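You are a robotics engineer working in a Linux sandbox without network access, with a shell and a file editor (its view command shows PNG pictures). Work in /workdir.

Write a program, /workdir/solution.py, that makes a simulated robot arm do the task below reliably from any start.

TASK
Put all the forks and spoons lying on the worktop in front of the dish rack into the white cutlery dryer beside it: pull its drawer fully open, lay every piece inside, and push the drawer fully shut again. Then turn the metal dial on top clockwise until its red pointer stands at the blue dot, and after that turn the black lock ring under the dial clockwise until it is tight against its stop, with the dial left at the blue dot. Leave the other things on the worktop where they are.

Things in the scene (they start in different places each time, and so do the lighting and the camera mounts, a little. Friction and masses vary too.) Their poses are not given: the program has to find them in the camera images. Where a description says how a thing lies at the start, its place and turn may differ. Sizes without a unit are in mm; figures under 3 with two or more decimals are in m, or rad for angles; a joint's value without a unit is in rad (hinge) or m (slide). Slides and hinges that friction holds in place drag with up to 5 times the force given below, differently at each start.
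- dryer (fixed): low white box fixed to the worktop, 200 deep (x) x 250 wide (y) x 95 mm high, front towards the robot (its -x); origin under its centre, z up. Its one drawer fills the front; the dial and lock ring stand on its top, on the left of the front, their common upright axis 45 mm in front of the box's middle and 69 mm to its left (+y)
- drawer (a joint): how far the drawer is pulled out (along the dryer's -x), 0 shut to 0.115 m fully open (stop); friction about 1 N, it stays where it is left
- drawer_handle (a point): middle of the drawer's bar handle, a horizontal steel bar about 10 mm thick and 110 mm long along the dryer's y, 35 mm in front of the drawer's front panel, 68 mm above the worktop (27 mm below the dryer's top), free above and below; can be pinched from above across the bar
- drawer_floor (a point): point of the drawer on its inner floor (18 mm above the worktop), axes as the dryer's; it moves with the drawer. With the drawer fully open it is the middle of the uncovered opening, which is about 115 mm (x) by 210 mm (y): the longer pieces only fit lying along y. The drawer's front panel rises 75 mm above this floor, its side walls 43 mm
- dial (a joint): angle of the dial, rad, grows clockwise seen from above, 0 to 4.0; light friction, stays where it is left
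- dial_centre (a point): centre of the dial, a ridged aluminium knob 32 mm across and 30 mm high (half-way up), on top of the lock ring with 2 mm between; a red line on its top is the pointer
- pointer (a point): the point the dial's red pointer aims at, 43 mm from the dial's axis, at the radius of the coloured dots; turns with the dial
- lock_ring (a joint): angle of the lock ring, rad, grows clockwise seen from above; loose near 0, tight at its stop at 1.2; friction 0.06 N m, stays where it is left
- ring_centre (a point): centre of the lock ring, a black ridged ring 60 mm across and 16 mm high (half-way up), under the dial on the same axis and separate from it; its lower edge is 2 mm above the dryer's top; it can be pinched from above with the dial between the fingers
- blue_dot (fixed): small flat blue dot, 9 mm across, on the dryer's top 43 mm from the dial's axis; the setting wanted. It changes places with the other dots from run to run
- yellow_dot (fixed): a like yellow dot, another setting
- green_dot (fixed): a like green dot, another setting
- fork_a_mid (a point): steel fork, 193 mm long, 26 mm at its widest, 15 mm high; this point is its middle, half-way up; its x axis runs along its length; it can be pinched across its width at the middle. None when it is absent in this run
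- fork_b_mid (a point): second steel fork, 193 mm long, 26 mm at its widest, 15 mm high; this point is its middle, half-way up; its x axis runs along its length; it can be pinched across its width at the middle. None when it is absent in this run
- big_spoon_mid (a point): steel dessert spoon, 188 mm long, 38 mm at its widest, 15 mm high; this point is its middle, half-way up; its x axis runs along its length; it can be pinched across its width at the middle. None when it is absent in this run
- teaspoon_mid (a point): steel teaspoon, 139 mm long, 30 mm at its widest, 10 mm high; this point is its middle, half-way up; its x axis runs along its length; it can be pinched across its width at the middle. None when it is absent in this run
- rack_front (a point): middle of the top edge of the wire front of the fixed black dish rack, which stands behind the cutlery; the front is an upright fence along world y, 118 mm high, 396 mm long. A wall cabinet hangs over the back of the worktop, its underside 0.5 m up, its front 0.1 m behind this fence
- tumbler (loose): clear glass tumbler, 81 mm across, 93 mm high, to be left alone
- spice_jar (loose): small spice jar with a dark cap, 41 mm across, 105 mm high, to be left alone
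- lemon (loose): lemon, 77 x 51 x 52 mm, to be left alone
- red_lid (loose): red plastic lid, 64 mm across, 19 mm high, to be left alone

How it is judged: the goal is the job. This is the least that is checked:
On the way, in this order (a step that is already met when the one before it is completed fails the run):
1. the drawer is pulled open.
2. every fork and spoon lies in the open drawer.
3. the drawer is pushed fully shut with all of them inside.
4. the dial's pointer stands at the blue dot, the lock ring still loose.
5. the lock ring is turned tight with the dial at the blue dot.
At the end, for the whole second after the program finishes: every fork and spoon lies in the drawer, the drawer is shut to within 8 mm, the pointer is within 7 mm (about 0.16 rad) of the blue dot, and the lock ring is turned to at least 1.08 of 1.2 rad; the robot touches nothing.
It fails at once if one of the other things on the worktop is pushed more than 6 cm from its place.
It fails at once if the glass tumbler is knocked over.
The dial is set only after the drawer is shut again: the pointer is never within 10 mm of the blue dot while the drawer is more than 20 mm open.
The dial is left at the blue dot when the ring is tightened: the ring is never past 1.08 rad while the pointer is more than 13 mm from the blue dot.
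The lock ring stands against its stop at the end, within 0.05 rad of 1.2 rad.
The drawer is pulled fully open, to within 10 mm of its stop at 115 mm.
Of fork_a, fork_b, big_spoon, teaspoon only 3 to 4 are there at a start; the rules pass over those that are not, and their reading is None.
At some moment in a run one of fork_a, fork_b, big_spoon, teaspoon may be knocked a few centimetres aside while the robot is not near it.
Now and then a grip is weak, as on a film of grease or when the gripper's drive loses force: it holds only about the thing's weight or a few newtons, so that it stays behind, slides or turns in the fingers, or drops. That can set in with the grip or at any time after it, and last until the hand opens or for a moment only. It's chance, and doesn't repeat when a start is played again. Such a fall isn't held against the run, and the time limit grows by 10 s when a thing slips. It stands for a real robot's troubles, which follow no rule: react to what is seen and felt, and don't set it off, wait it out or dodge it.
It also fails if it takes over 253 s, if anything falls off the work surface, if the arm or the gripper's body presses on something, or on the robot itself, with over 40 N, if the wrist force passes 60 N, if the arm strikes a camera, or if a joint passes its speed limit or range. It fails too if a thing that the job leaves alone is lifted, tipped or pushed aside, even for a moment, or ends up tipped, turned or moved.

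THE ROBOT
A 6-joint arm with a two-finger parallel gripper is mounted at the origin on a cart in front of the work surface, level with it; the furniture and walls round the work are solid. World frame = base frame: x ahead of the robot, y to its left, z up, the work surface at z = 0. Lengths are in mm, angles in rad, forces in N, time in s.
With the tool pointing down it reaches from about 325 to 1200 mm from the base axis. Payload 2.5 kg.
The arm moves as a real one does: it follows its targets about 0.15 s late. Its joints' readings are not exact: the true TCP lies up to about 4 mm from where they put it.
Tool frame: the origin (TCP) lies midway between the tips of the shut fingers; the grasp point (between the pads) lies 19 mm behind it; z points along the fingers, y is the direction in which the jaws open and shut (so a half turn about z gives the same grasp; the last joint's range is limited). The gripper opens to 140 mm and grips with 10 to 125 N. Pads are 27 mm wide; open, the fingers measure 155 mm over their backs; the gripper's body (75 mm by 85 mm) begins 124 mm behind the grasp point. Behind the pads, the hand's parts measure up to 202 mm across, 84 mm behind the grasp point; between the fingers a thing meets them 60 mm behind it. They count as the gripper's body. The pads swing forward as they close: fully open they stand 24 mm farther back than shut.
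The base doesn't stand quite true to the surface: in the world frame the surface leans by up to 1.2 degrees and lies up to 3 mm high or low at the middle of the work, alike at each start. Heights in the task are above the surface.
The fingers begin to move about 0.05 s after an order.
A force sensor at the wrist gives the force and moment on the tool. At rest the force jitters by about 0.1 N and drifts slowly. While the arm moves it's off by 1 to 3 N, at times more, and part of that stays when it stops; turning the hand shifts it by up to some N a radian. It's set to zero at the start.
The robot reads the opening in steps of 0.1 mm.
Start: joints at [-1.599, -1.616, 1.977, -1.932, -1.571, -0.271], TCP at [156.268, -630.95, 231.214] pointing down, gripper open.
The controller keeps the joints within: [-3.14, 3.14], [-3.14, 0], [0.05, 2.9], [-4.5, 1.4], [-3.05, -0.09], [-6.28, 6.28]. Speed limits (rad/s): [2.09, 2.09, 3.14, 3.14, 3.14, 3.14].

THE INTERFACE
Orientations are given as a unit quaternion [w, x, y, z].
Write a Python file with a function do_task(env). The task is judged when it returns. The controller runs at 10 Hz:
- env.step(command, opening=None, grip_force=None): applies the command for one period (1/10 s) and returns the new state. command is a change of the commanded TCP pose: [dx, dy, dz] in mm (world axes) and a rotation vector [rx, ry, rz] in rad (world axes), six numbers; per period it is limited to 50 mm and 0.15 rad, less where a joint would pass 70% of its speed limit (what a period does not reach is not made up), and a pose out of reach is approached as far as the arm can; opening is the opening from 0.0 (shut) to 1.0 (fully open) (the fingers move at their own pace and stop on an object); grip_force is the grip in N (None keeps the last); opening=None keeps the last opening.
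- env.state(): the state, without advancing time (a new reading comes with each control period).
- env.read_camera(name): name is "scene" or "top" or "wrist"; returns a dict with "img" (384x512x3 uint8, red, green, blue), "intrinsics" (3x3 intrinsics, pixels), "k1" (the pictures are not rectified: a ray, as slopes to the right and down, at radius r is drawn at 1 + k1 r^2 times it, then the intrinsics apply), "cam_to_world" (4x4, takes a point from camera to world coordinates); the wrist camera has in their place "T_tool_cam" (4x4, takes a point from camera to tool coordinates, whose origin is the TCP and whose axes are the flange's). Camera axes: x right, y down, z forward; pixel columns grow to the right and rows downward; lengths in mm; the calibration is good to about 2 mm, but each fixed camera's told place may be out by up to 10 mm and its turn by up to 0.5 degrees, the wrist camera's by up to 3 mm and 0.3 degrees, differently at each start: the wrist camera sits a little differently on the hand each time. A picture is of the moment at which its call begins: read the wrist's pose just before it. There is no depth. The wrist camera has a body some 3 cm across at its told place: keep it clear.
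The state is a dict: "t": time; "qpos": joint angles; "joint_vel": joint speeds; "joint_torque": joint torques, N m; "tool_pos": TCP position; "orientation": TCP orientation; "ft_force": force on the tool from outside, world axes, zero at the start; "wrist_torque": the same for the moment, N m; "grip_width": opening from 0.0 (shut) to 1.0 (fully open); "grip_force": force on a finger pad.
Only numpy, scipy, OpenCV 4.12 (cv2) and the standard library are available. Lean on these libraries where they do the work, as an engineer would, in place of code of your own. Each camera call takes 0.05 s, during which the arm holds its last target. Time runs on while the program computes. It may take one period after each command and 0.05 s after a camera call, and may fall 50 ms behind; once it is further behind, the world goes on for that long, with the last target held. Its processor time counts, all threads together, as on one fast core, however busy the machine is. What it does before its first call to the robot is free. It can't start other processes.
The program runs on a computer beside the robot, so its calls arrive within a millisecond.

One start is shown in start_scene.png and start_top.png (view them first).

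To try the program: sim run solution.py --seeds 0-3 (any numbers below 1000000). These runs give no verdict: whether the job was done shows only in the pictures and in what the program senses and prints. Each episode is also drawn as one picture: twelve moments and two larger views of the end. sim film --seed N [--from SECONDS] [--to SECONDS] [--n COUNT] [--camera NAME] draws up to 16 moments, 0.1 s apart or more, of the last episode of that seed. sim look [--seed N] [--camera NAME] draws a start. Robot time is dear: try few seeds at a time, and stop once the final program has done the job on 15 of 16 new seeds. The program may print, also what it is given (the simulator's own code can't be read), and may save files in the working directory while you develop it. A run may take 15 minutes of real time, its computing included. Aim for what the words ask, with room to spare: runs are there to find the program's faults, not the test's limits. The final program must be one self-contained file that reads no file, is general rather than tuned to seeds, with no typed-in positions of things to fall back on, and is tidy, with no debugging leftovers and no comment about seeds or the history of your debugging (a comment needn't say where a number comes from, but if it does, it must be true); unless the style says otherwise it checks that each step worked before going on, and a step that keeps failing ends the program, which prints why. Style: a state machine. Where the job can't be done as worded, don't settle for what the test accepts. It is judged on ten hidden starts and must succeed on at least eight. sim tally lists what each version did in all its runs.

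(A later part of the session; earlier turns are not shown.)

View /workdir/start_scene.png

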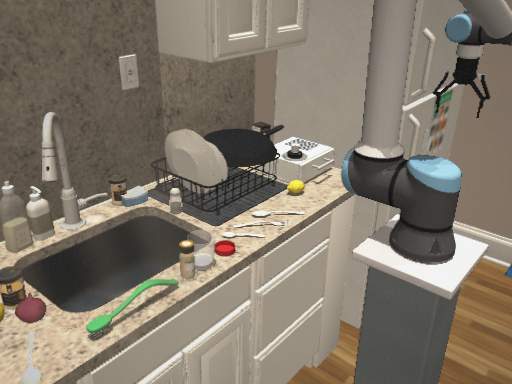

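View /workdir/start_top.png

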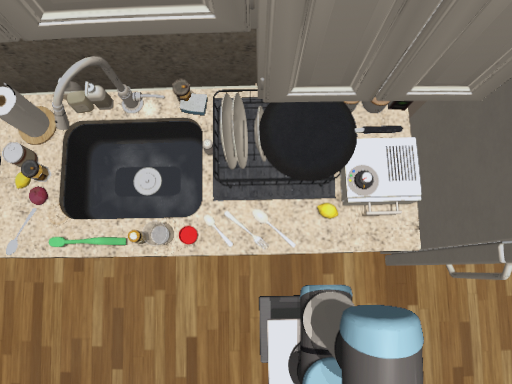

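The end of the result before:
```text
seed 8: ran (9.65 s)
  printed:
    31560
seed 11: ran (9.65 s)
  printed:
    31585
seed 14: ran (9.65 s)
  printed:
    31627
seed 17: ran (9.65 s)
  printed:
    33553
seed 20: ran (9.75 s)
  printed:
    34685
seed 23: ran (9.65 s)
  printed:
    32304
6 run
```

```bash
cd /workdir; cd data; mv s_31560.pkl d8.pkl; mv s_31585.pkl d11.pkl; mv s_31627.pkl d14.pkl; mv s_33553.pkl d17.pkl; mv s_34685.pkl d20.pkl; mv s_32304.pkl d23.pkl; cd ..
cat > geo.py <<'E'
import numpy as np, cv2, pickle
np.set_printoptions(precision=2,suppress=True,linewidth=150)
def project(c,P):
    T=c['cam_to_world']; q=(np.asarray(P,float)-T[:3,3])@T[:3,:3]
    s=q[...,:2]/q[...,2:]; s=s*(1+c['k1']*(s*s).sum(-1,keepdims=True))
    K=c['intrinsics']; return s*K[0,0]+K[:2,2]
def ray(c,uv):
    K=c['intrinsics']; d=(np.asarray(uv,float)-K[:2,2])/K[0,0]; s=d.copy()
    for _ in range(8): s=d/(1+c['k1']*(s*s).sum(-1,keepdims=True))
    return np.concatenate([s,np.ones_like(s[...,:1])],-1)@c['cam_to_world'][:3,:3].T
def onz(c,uv,z):
    r=ray(c,uv); o=c['cam_to_world'][:3,3]; return o+r*((z-o[2])/r[...,2:])
def tri(cs,uvs):
    A=np.zeros((3,3));b=np.zeros(3)
    for c,uv in zip(cs,uvs):
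        r=ray(c,uv); r/=np.linalg.norm(r); M=np.eye(3)-np.outer(r,r); A+=M; b+=M@c['cam_to_world'][:3,3]
    return np.linalg.solve(A,b)
def ortho(c,x0,x1,y0,y1,z,res=1):
    X,Y=np.meshgrid(np.arange(x1,x0,-res),np.arange(y1,y0,-res),indexing='ij')
    uv=project(c,np.dstack([X,Y,X*0+z])).astype(np.float32)
    return cv2.remap(c['img'],uv,None,cv2.INTER_CUBIC)
def load(n): return pickle.load(open(f'/workdir/data/{n}.pkl','rb'))
E
python3 -c "
from geo import *
rows=[np.hstack([load(n)[i]['img'] for i in (2,4,5,6)]) [:260] for n in 'd8 d11 d14 d17 d20 d23'.split()]
cv2.imwrite('v.png',np.vstack(rows)[:,:,::-1])
rows=[]
for n in 'd8 d11 d14 d17 d20 d23'.split():
    o=load(n); r=[]
    for i in (5,6):
        im=o[i]['img'][:200].astype(np.float32); b=cv2.GaussianBlur(im,(0,0),1.0)+2
        ch=np.log(b[...,2]/b[...,0]); ch-=np.median(ch[50:170])
        r+=[o[i]['img'][:200],np.repeat(np.clip(80+ch*800,0,255)[...,None],3,2).astype(np.uint8)]
    rows.append(np.hstack(r))
cv2.imwrite('v2.png',np.vstack(rows)[:,:,::-1])
"
```

View /workdir/v.png

View /workdir/v2.png

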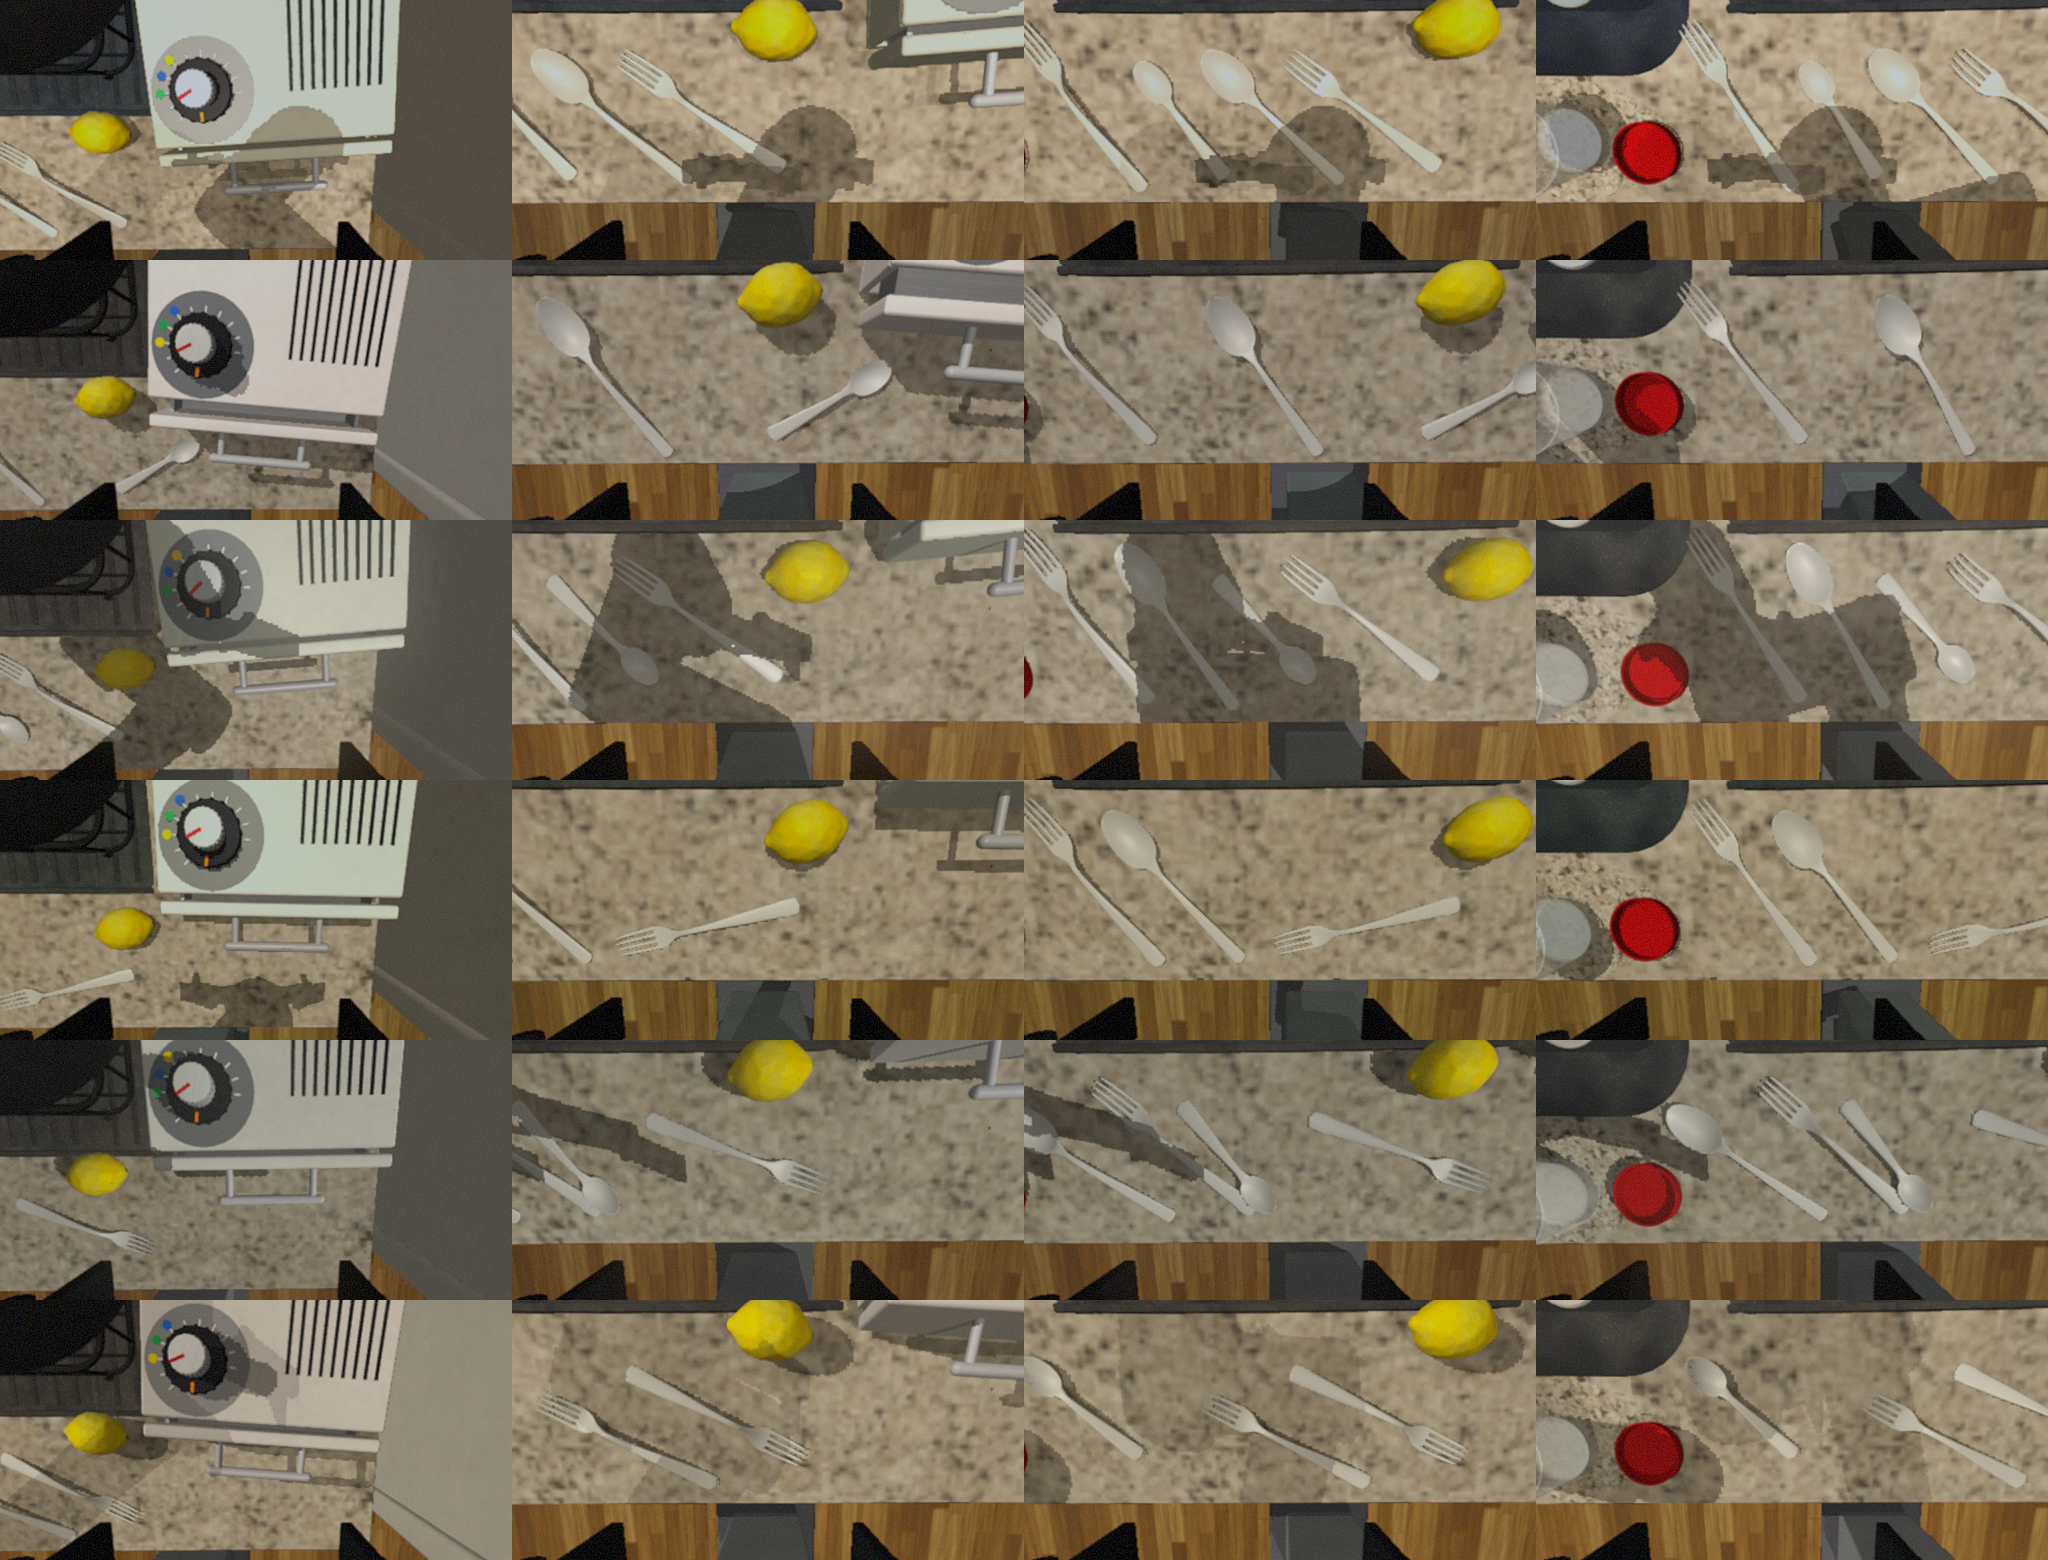

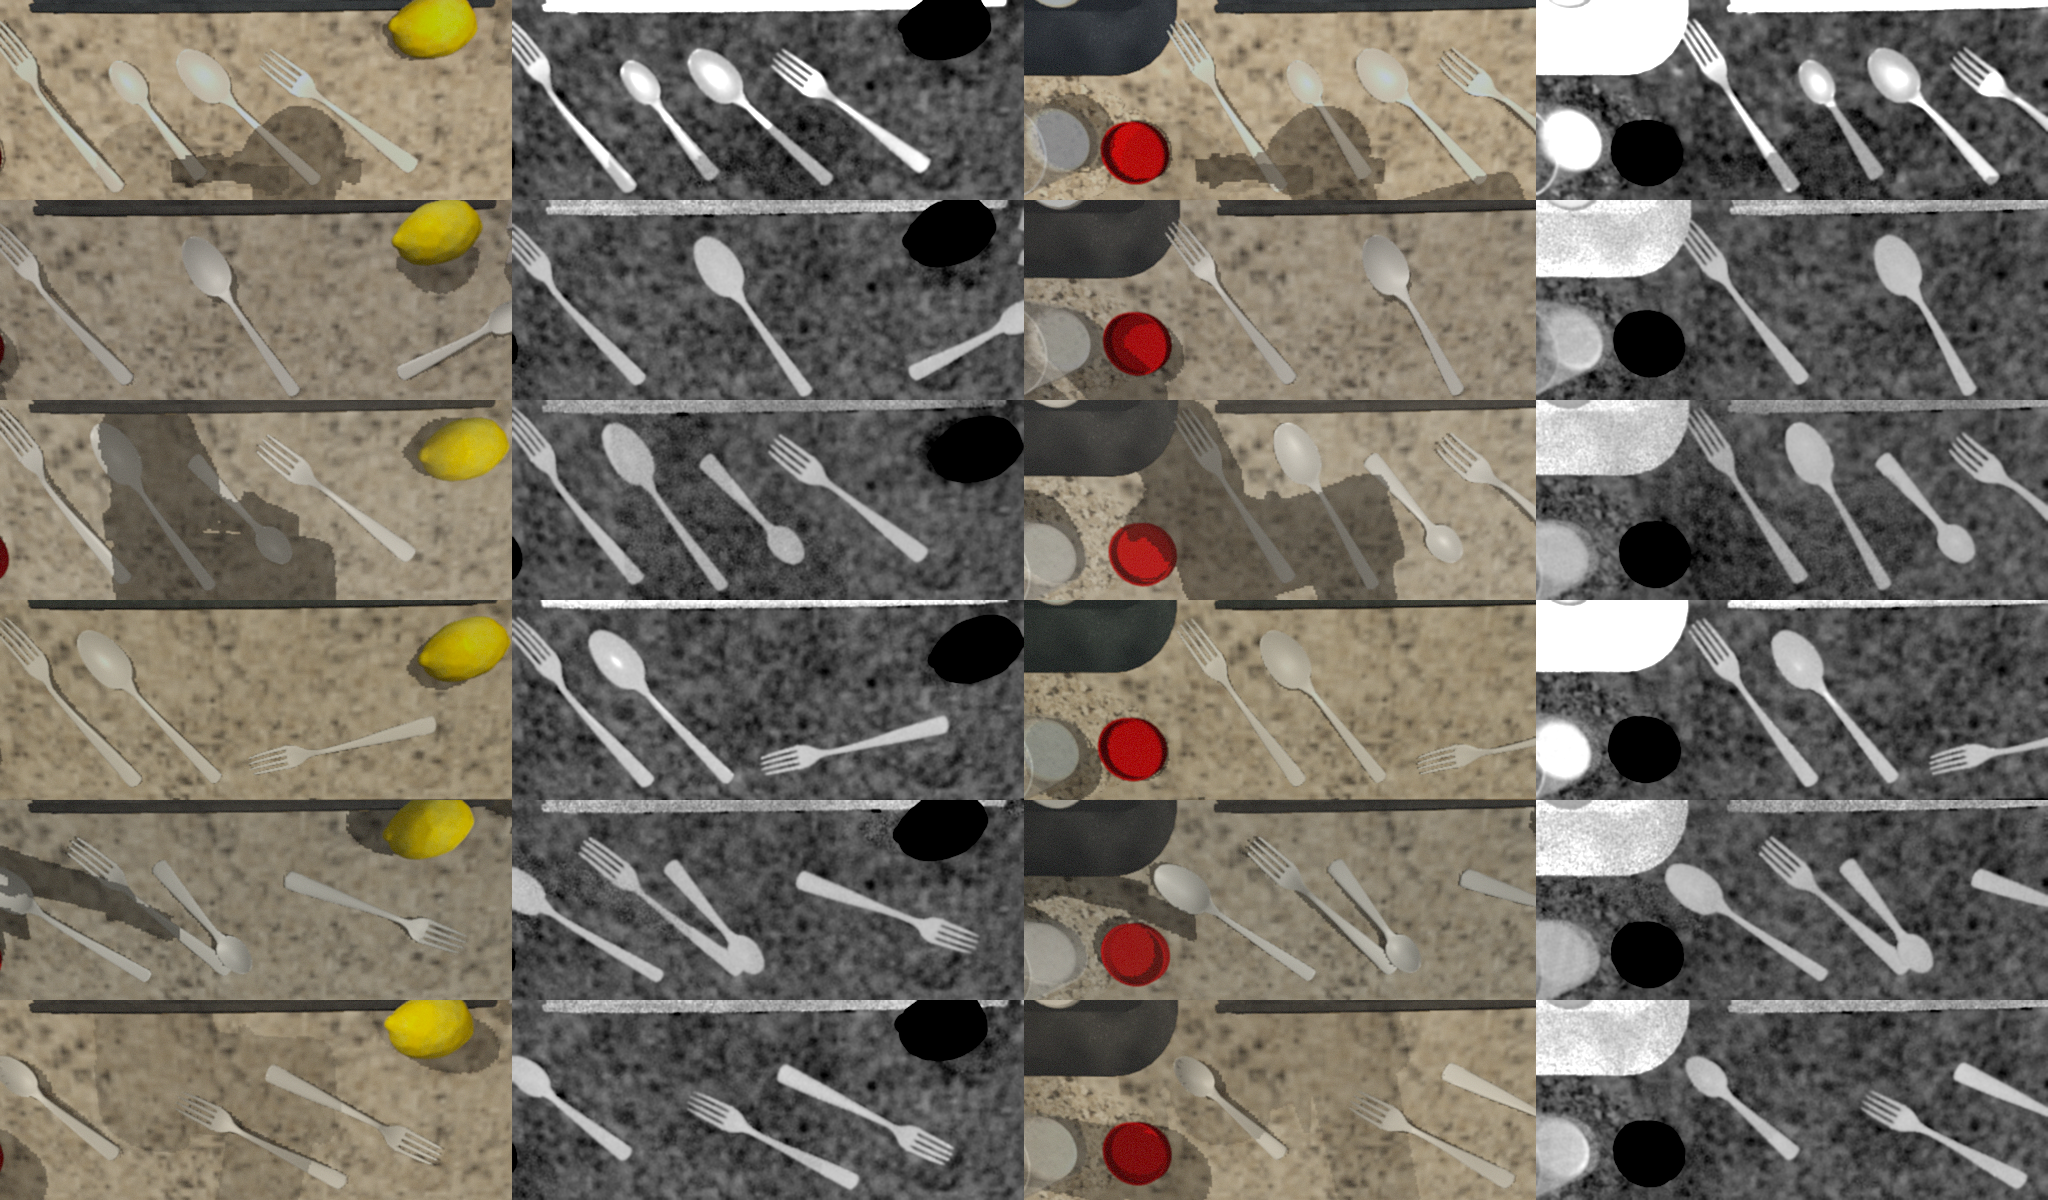

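```bash
cd /workdir; cat > t1.py <<'E'
from geo import *
for n in 'd8 d11 d14 d17 d20 d23'.split():
    o=load(n); P=[]
    for i,j in ((2,4),(4,5),(5,6)):
        A,B=[cv2.cvtColor(ortho(o[k],370,530,-350,500,0),cv2.COLOR_RGB2GRAY).astype(np.float32) for k in (i,j)]
        for r in range(20,130,25):
            for cc in range(20,810,25):
                t=A[r-12:r+13,cc-12:cc+13]; s=B[r-19:r+20,cc-19:cc+20]
                if t.min()<5 or s.min()<5 or t.std()>25: continue
                m=cv2.matchTemplate(s,t,cv2.TM_CCOEFF_NORMED); _,v,_,(x,y)=cv2.minMaxLoc(m)
                if v<.85 or x in(0,14) or y in (0,14): continue
                dx=x-7+.5*(m[y,x-1]-m[y,x+1])/(m[y,x-1]+m[y,x+1]-2*v); dy=y-7+.5*(m[y-1,x]-m[y+1,x])/(m[y-1,x]+m[y+1,x]-2*v)
                pa=[530-r,500-cc,0]; pb=[530-r-dy,500-cc-dx,0]
                P.append(tri([o[i],o[j]],[project(o[i],pa),project(o[j],pb)]))
    P=np.array(P); k=np.ones(len(P),bool)
    M=np.c_[np.ones(len(P)),(P[:,0]-450)/100,(P[:,1]-100)/100]
    for _ in range(5):
        w=np.linalg.lstsq(M[k],P[k,2],rcond=None)[0]; e=P[:,2]-M@w; k=abs(e)<2*e[k].std()
    print(n,len(P),w,e[k].std(), o[2]['T_tool_cam'][:3,3])
rows=[]
for n in 'd8 d11 d14 d17 d20 d23'.split():
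    o=load(n); rows.append(ortho(o[3],470,740,-360,-60,95,0.5))
cv2.imwrite('v.png',np.vstack([np.hstack(rows[:3]),np.hstack(rows[3:])])[:,:,::-1])
rows=[]
for n in 'd8 d11 d14 d17 d20 d23'.split():
    o=load(n); im=ortho(o[0],330,600,-400,600,0,1); b=cv2.GaussianBlur(im.astype(np.float32),(0,0),1.5)+2
    ch=np.log(b[...,2]/b[...,0]); ch-=np.median(ch[100:200])
    rows.append(np.hstack([im,np.repeat(np.clip(80+ch*800,0,255)[...,None],3,2).astype(np.uint8)]))
cv2.imwrite('v2.png',np.vstack(rows)[:,:,::-1])
E
python3 t1.py
```

View /workdir/v.png

View /workdir/v2.png

```text
d8 77 [-2.1   1.96 -1.36] 0.582512007042853 [  77.85   19.5  -222.81]
d11 134 [-4.3   1.85 -1.43] 0.7528966325539429 [  77.85   19.5  -222.8 ]
d14 65 [-1.37  2.35 -0.96] 1.0943503666581964 [  77.85   19.51 -222.81]
d17 146 [-0.88  1.35 -1.34] 0.4073351521860746 [  77.85   19.5  -222.81]
d20 131 [-1.28  1.24 -1.23] 0.7868410199350484 [  77.85   19.51 -222.81]
d23 123 [-0.39  1.53 -1.38] 0.44652414007489105 [  77.86   19.5  -222.81]
```

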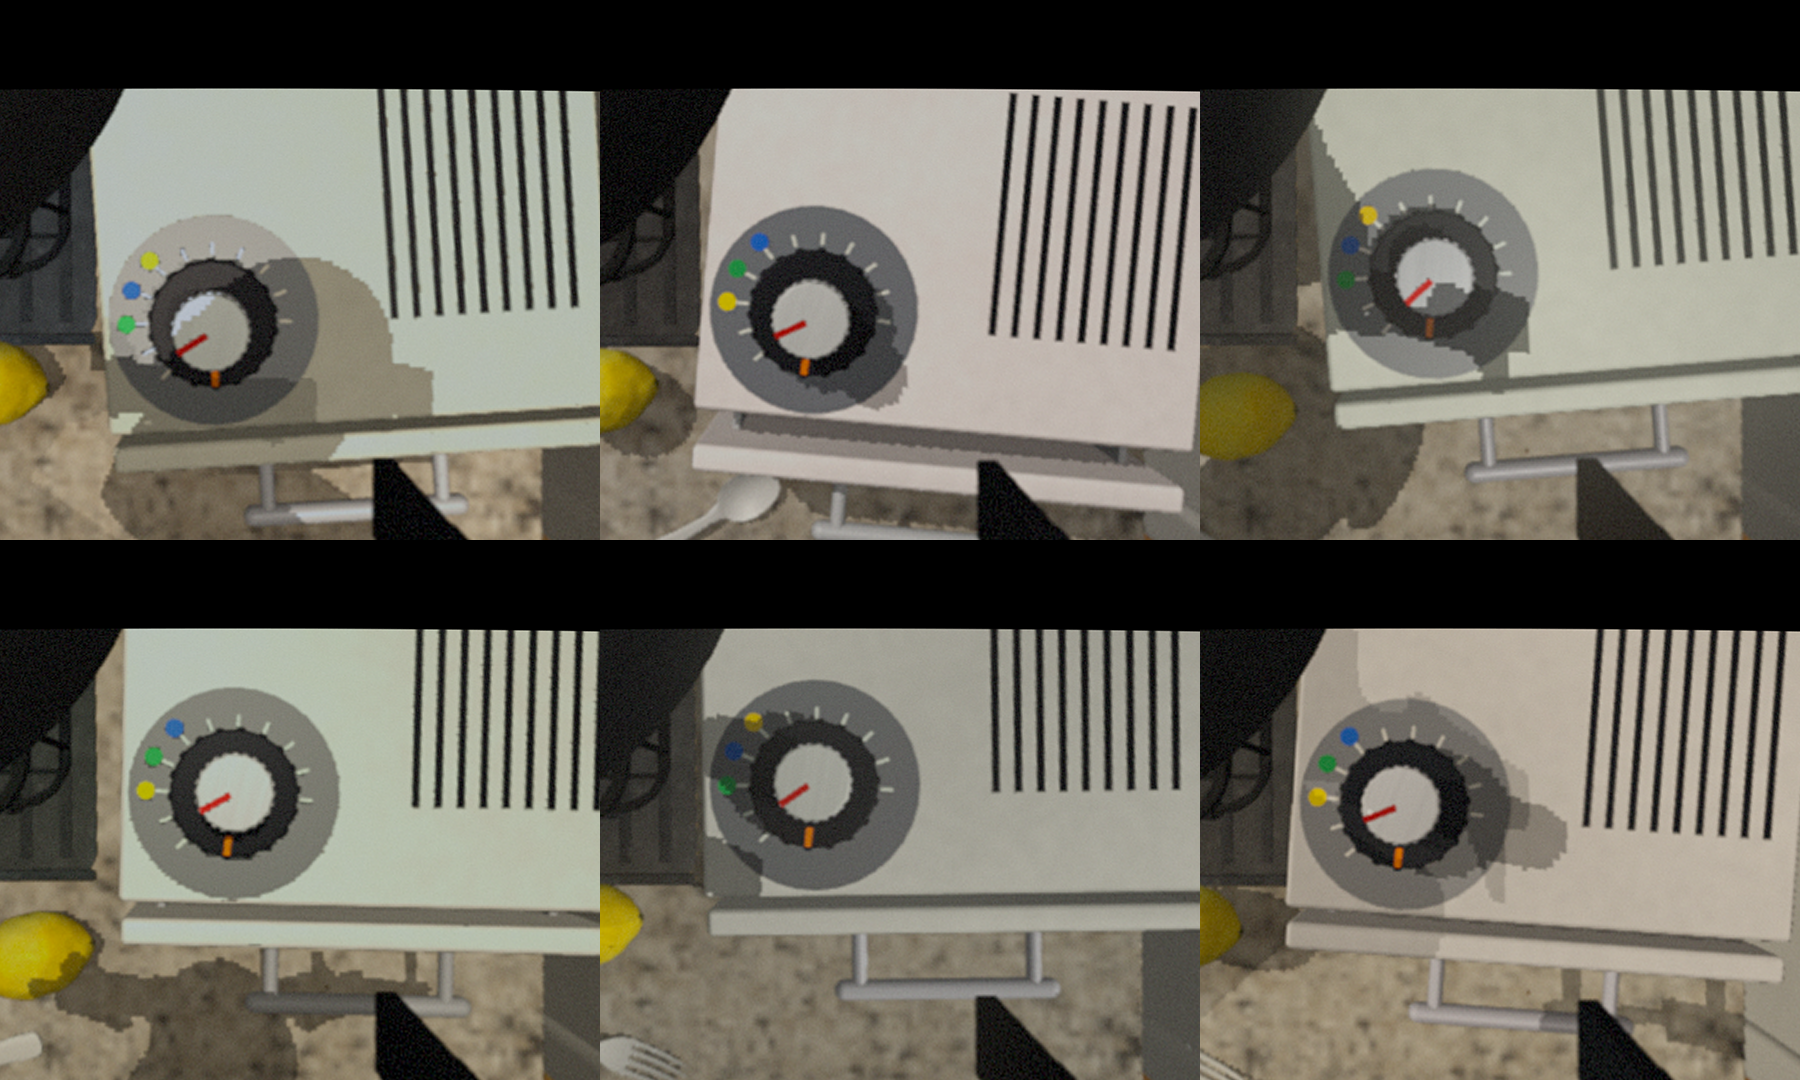

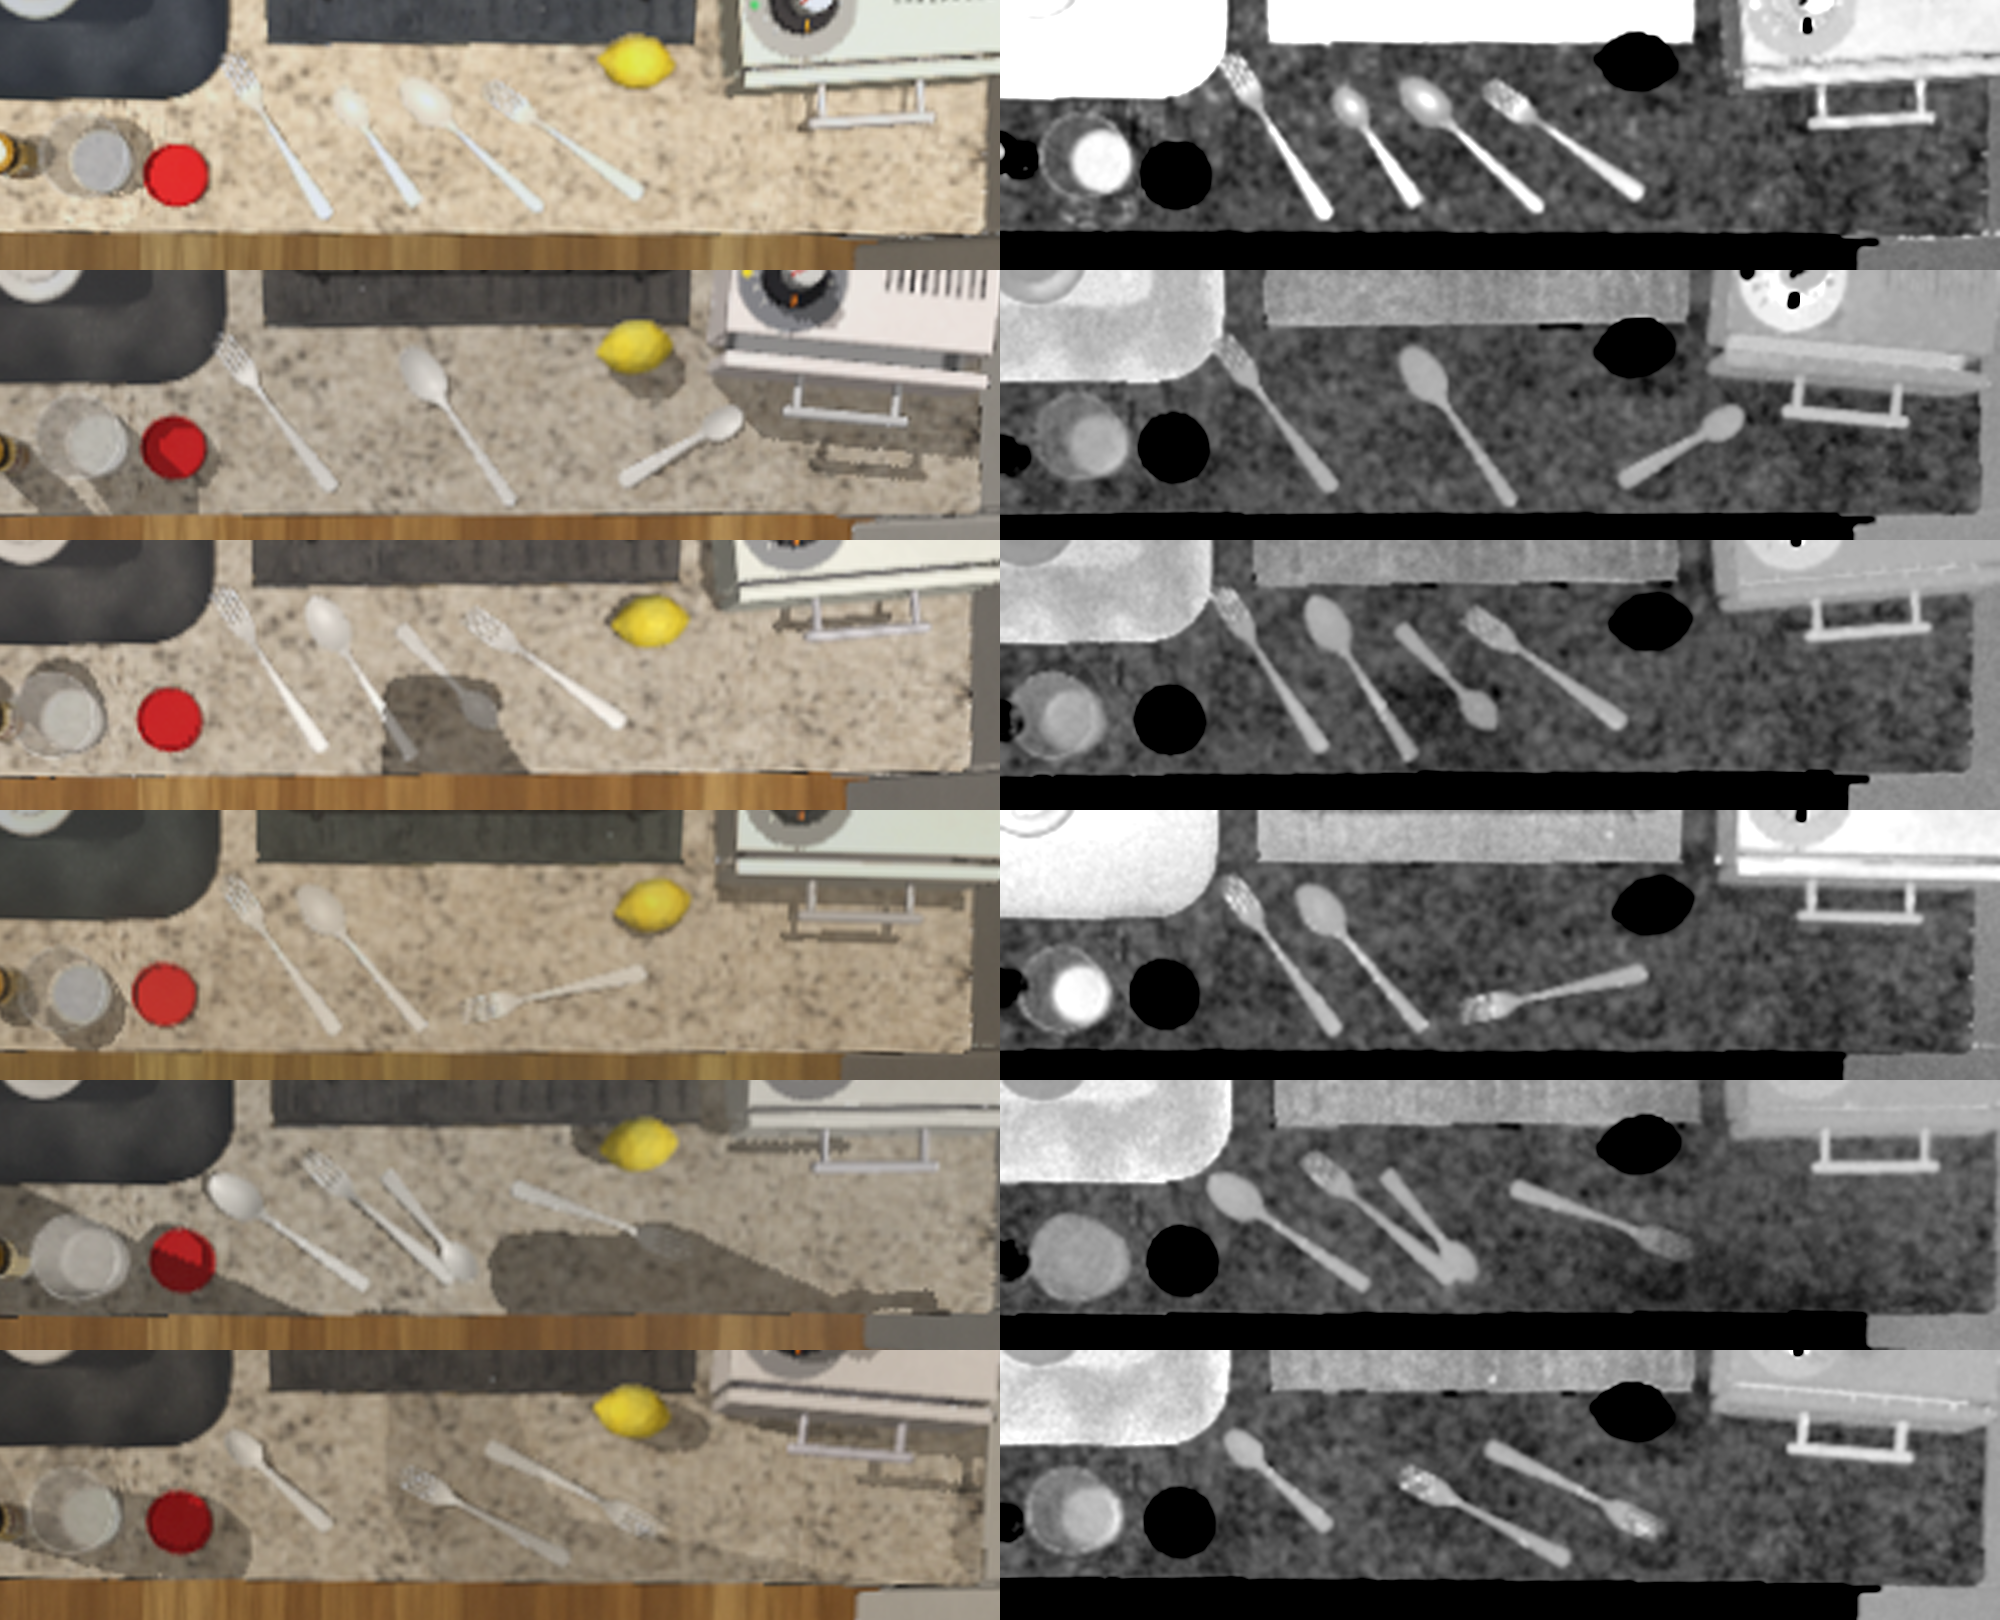

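```bash
cd /workdir; cat > t2.py <<'E'
from geo import *
from scipy import ndimage as ni
def plane(x,y): return -1.5+.016*(x-450)-.013*(y-100)
def patch(c,o,yaw,xs,ys,z):
    U,V=np.meshgrid(xs,ys); X=o[0]+U*np.cos(yaw)-V*np.sin(yaw); Y=o[1]+U*np.sin(yaw)+V*np.cos(yaw)
    return cv2.remap(c['img'],project(c,np.dstack([X,Y,plane(X,Y)+z])).astype(np.float32),None,cv2.INTER_CUBIC)
ims=[]
for n,i,uv in [('d17',5,(340,150)),('d11',5,(205,70)),('d14',5,(275,145)),('d8',5,(290,85)),('d17',6,(260,60)),('d11',4,(355,120))]:
    c=load(n)[i]; b=cv2.GaussianBlur(c['img'].astype(np.float32),(0,0),.8)+2; ch=np.log(b[...,2]/b[...,0]); ch-=np.median(ch[50:170])
    m=ch>0.06; m[:18]=0
    lab,_=ni.label(m); w=lab[uv[1]-10:uv[1]+10,uv[0]-10:uv[0]+10]; l=np.bincount(w[w>0]).argmax()
    P=onz(c,np.argwhere(lab==l)[:,::-1],5)[:,:2]; mu=P.mean(0); v=np.linalg.svd(P-mu,full_matrices=False)[2][0]
    s=(P-mu)@v
    if abs(s.max())>abs(s.min()): v=-v; s=-s
    mid=mu+v*(s.max()+s.min())/2; print(n,'len',np.ptp(s))
    im=patch(c,mid,np.arctan2(v[1],v[0]),np.arange(-110,110,.25),np.arange(-25,25,.25),7)
    b=cv2.GaussianBlur(im.astype(np.float32),(0,0),2)+2; ch=np.log(b[...,2]/b[...,0]); ch-=np.median(ch); 
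    hi=np.percentile(ch,92); mm=ch>hi/2
    print([(x,int(np.ptp(np.nonzero(mm[20:-20,int((x+110)*4)])[0])/4+.5)) for x in range(-95,100,5) if mm[20:-20,int((x+110)*4)].any()])
    ims.append(np.hstack([im,np.repeat(np.clip(80+ch*800,0,255)[...,None],3,2).astype(np.uint8)]))
cv2.imwrite('v.png',np.vstack(ims)[:,:,::-1])
o=load('d17'); c0=(740-(792-540)/2,-60-235/2)
ims=[patch(o[i],c0,-np.pi/2-0.012,np.arange(-80,220,.3),-np.arange(-120,130,.3),95) for i in (2,3)]
cv2.imwrite('v2.png',np.hstack(ims)[:,:,::-1])
E
python3 t2.py
```

View /workdir/v.png

View /workdir/v2.png

```text
d17 len 193.09356503735557
[(-95, 13), (-90, 20), (-85, 22), (-80, 22), (-75, 23), (-70, 23), (-65, 23), (-60, 24), (-55, 25), (-50, 23), (-45, 19), (-40, 14), (-35, 9), (-30, 7), (-25, 6), (-20, 5), (-15, 6), (-10, 6), (-5, 6), (0, 7), (5, 7), (10, 8), (15, 8), (20, 9), (25, 10), (30, 11), (35, 11), (40, 12), (45, 13), (50, 14), (55, 14), (60, 15), (65, 16), (70, 16), (75, 16), (80, 17), (85, 18), (90, 17)]
d11 len 186.91029103223468
[(-95, 6), (-90, 14), (-85, 14), (-80, 14), (-75, 13), (-70, 13), (-65, 13), (-60, 13), (-55, 11), (-50, 11), (-45, 11), (-40, 10), (-35, 10), (-30, 9), (-25, 9), (-20, 8), (-15, 8), (-10, 7), (-5, 7), (0, 7), (5, 7), (10, 6), (15, 6), (20, 6), (25, 8), (30, 11), (35, 16), (40, 27), (45, 33), (50, 36), (55, 38), (60, 38), (65, 38), (70, 36), (75, 33), (80, 31), (85, 26), (90, 17)]
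d14 len 137.4852080248098
[(-65, 17), (-60, 16), (-55, 16), (-50, 15), (-45, 14), (-40, 14), (-35, 14), (-30, 13), (-25, 12), (-20, 12), (-15, 11), (-10, 10), (-5, 9), (0, 8), (5, 7), (10, 7), (15, 7), (20, 8), (25, 11), (30, 20), (35, 27), (40, 29), (45, 30), (50, 29), (55, 27), (60, 23), (65, 18)]
d8 len 192.43841650825937
[(-95, 1), (-90, 17), (-85, 17), (-80, 17), (-75, 16), (-70, 15), (-65, 14), (-60, 14), (-55, 13), (-50, 13), (-45, 12), (-40, 11), (-35, 11), (-30, 10), (-25, 9), (-20, 9), (-15, 8), (-10, 7), (-5, 7), (0, 6), (5, 6), (10, 6), (15, 5), (20, 5), (25, 5), (30, 6), (35, 9), (40, 15), (45, 21), (50, 24), (55, 25), (60, 24), (65, 23), (70, 23), (75, 23), (80, 22), (85, 21), (90, 20), (95, 7)]
d17 len 187.93801499848328
[(-90, 14), (-85, 14), (-80, 14), (-75, 13), (-70, 14), (-65, 13), (-60, 12), (-55, 12), (-50, 12), (-45, 11), (-40, 11), (-35, 9), (-30, 10), (-25, 8), (-20, 9), (-15, 8), (-10, 8), (-5, 7), (0, 7), (5, 7), (10, 6), (15, 6), (20, 6), (25, 8), (30, 11), (35, 15), (40, 26), (45, 33), (50, 36), (55, 38), (60, 38), (65, 38), (70, 37), (75, 35), (80, 32), (85, 26), (90, 19)]
d11 len 139.80649594544087
[(-95, 0), (-65, 17), (-60, 17), (-55, 16), (-50, 16), (-45, 15), (-40, 15), (-35, 14), (-30, 13), (-25, 13), (-20, 11), (-15, 10), (-10, 10), (-5, 9), (0, 9), (5, 8), (10, 8), (15, 7), (20, 9), (25, 11), (30, 22), (35, 27), (40, 29), (45, 30), (50, 29), (55, 28), (60, 23), (65, 17)]
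```

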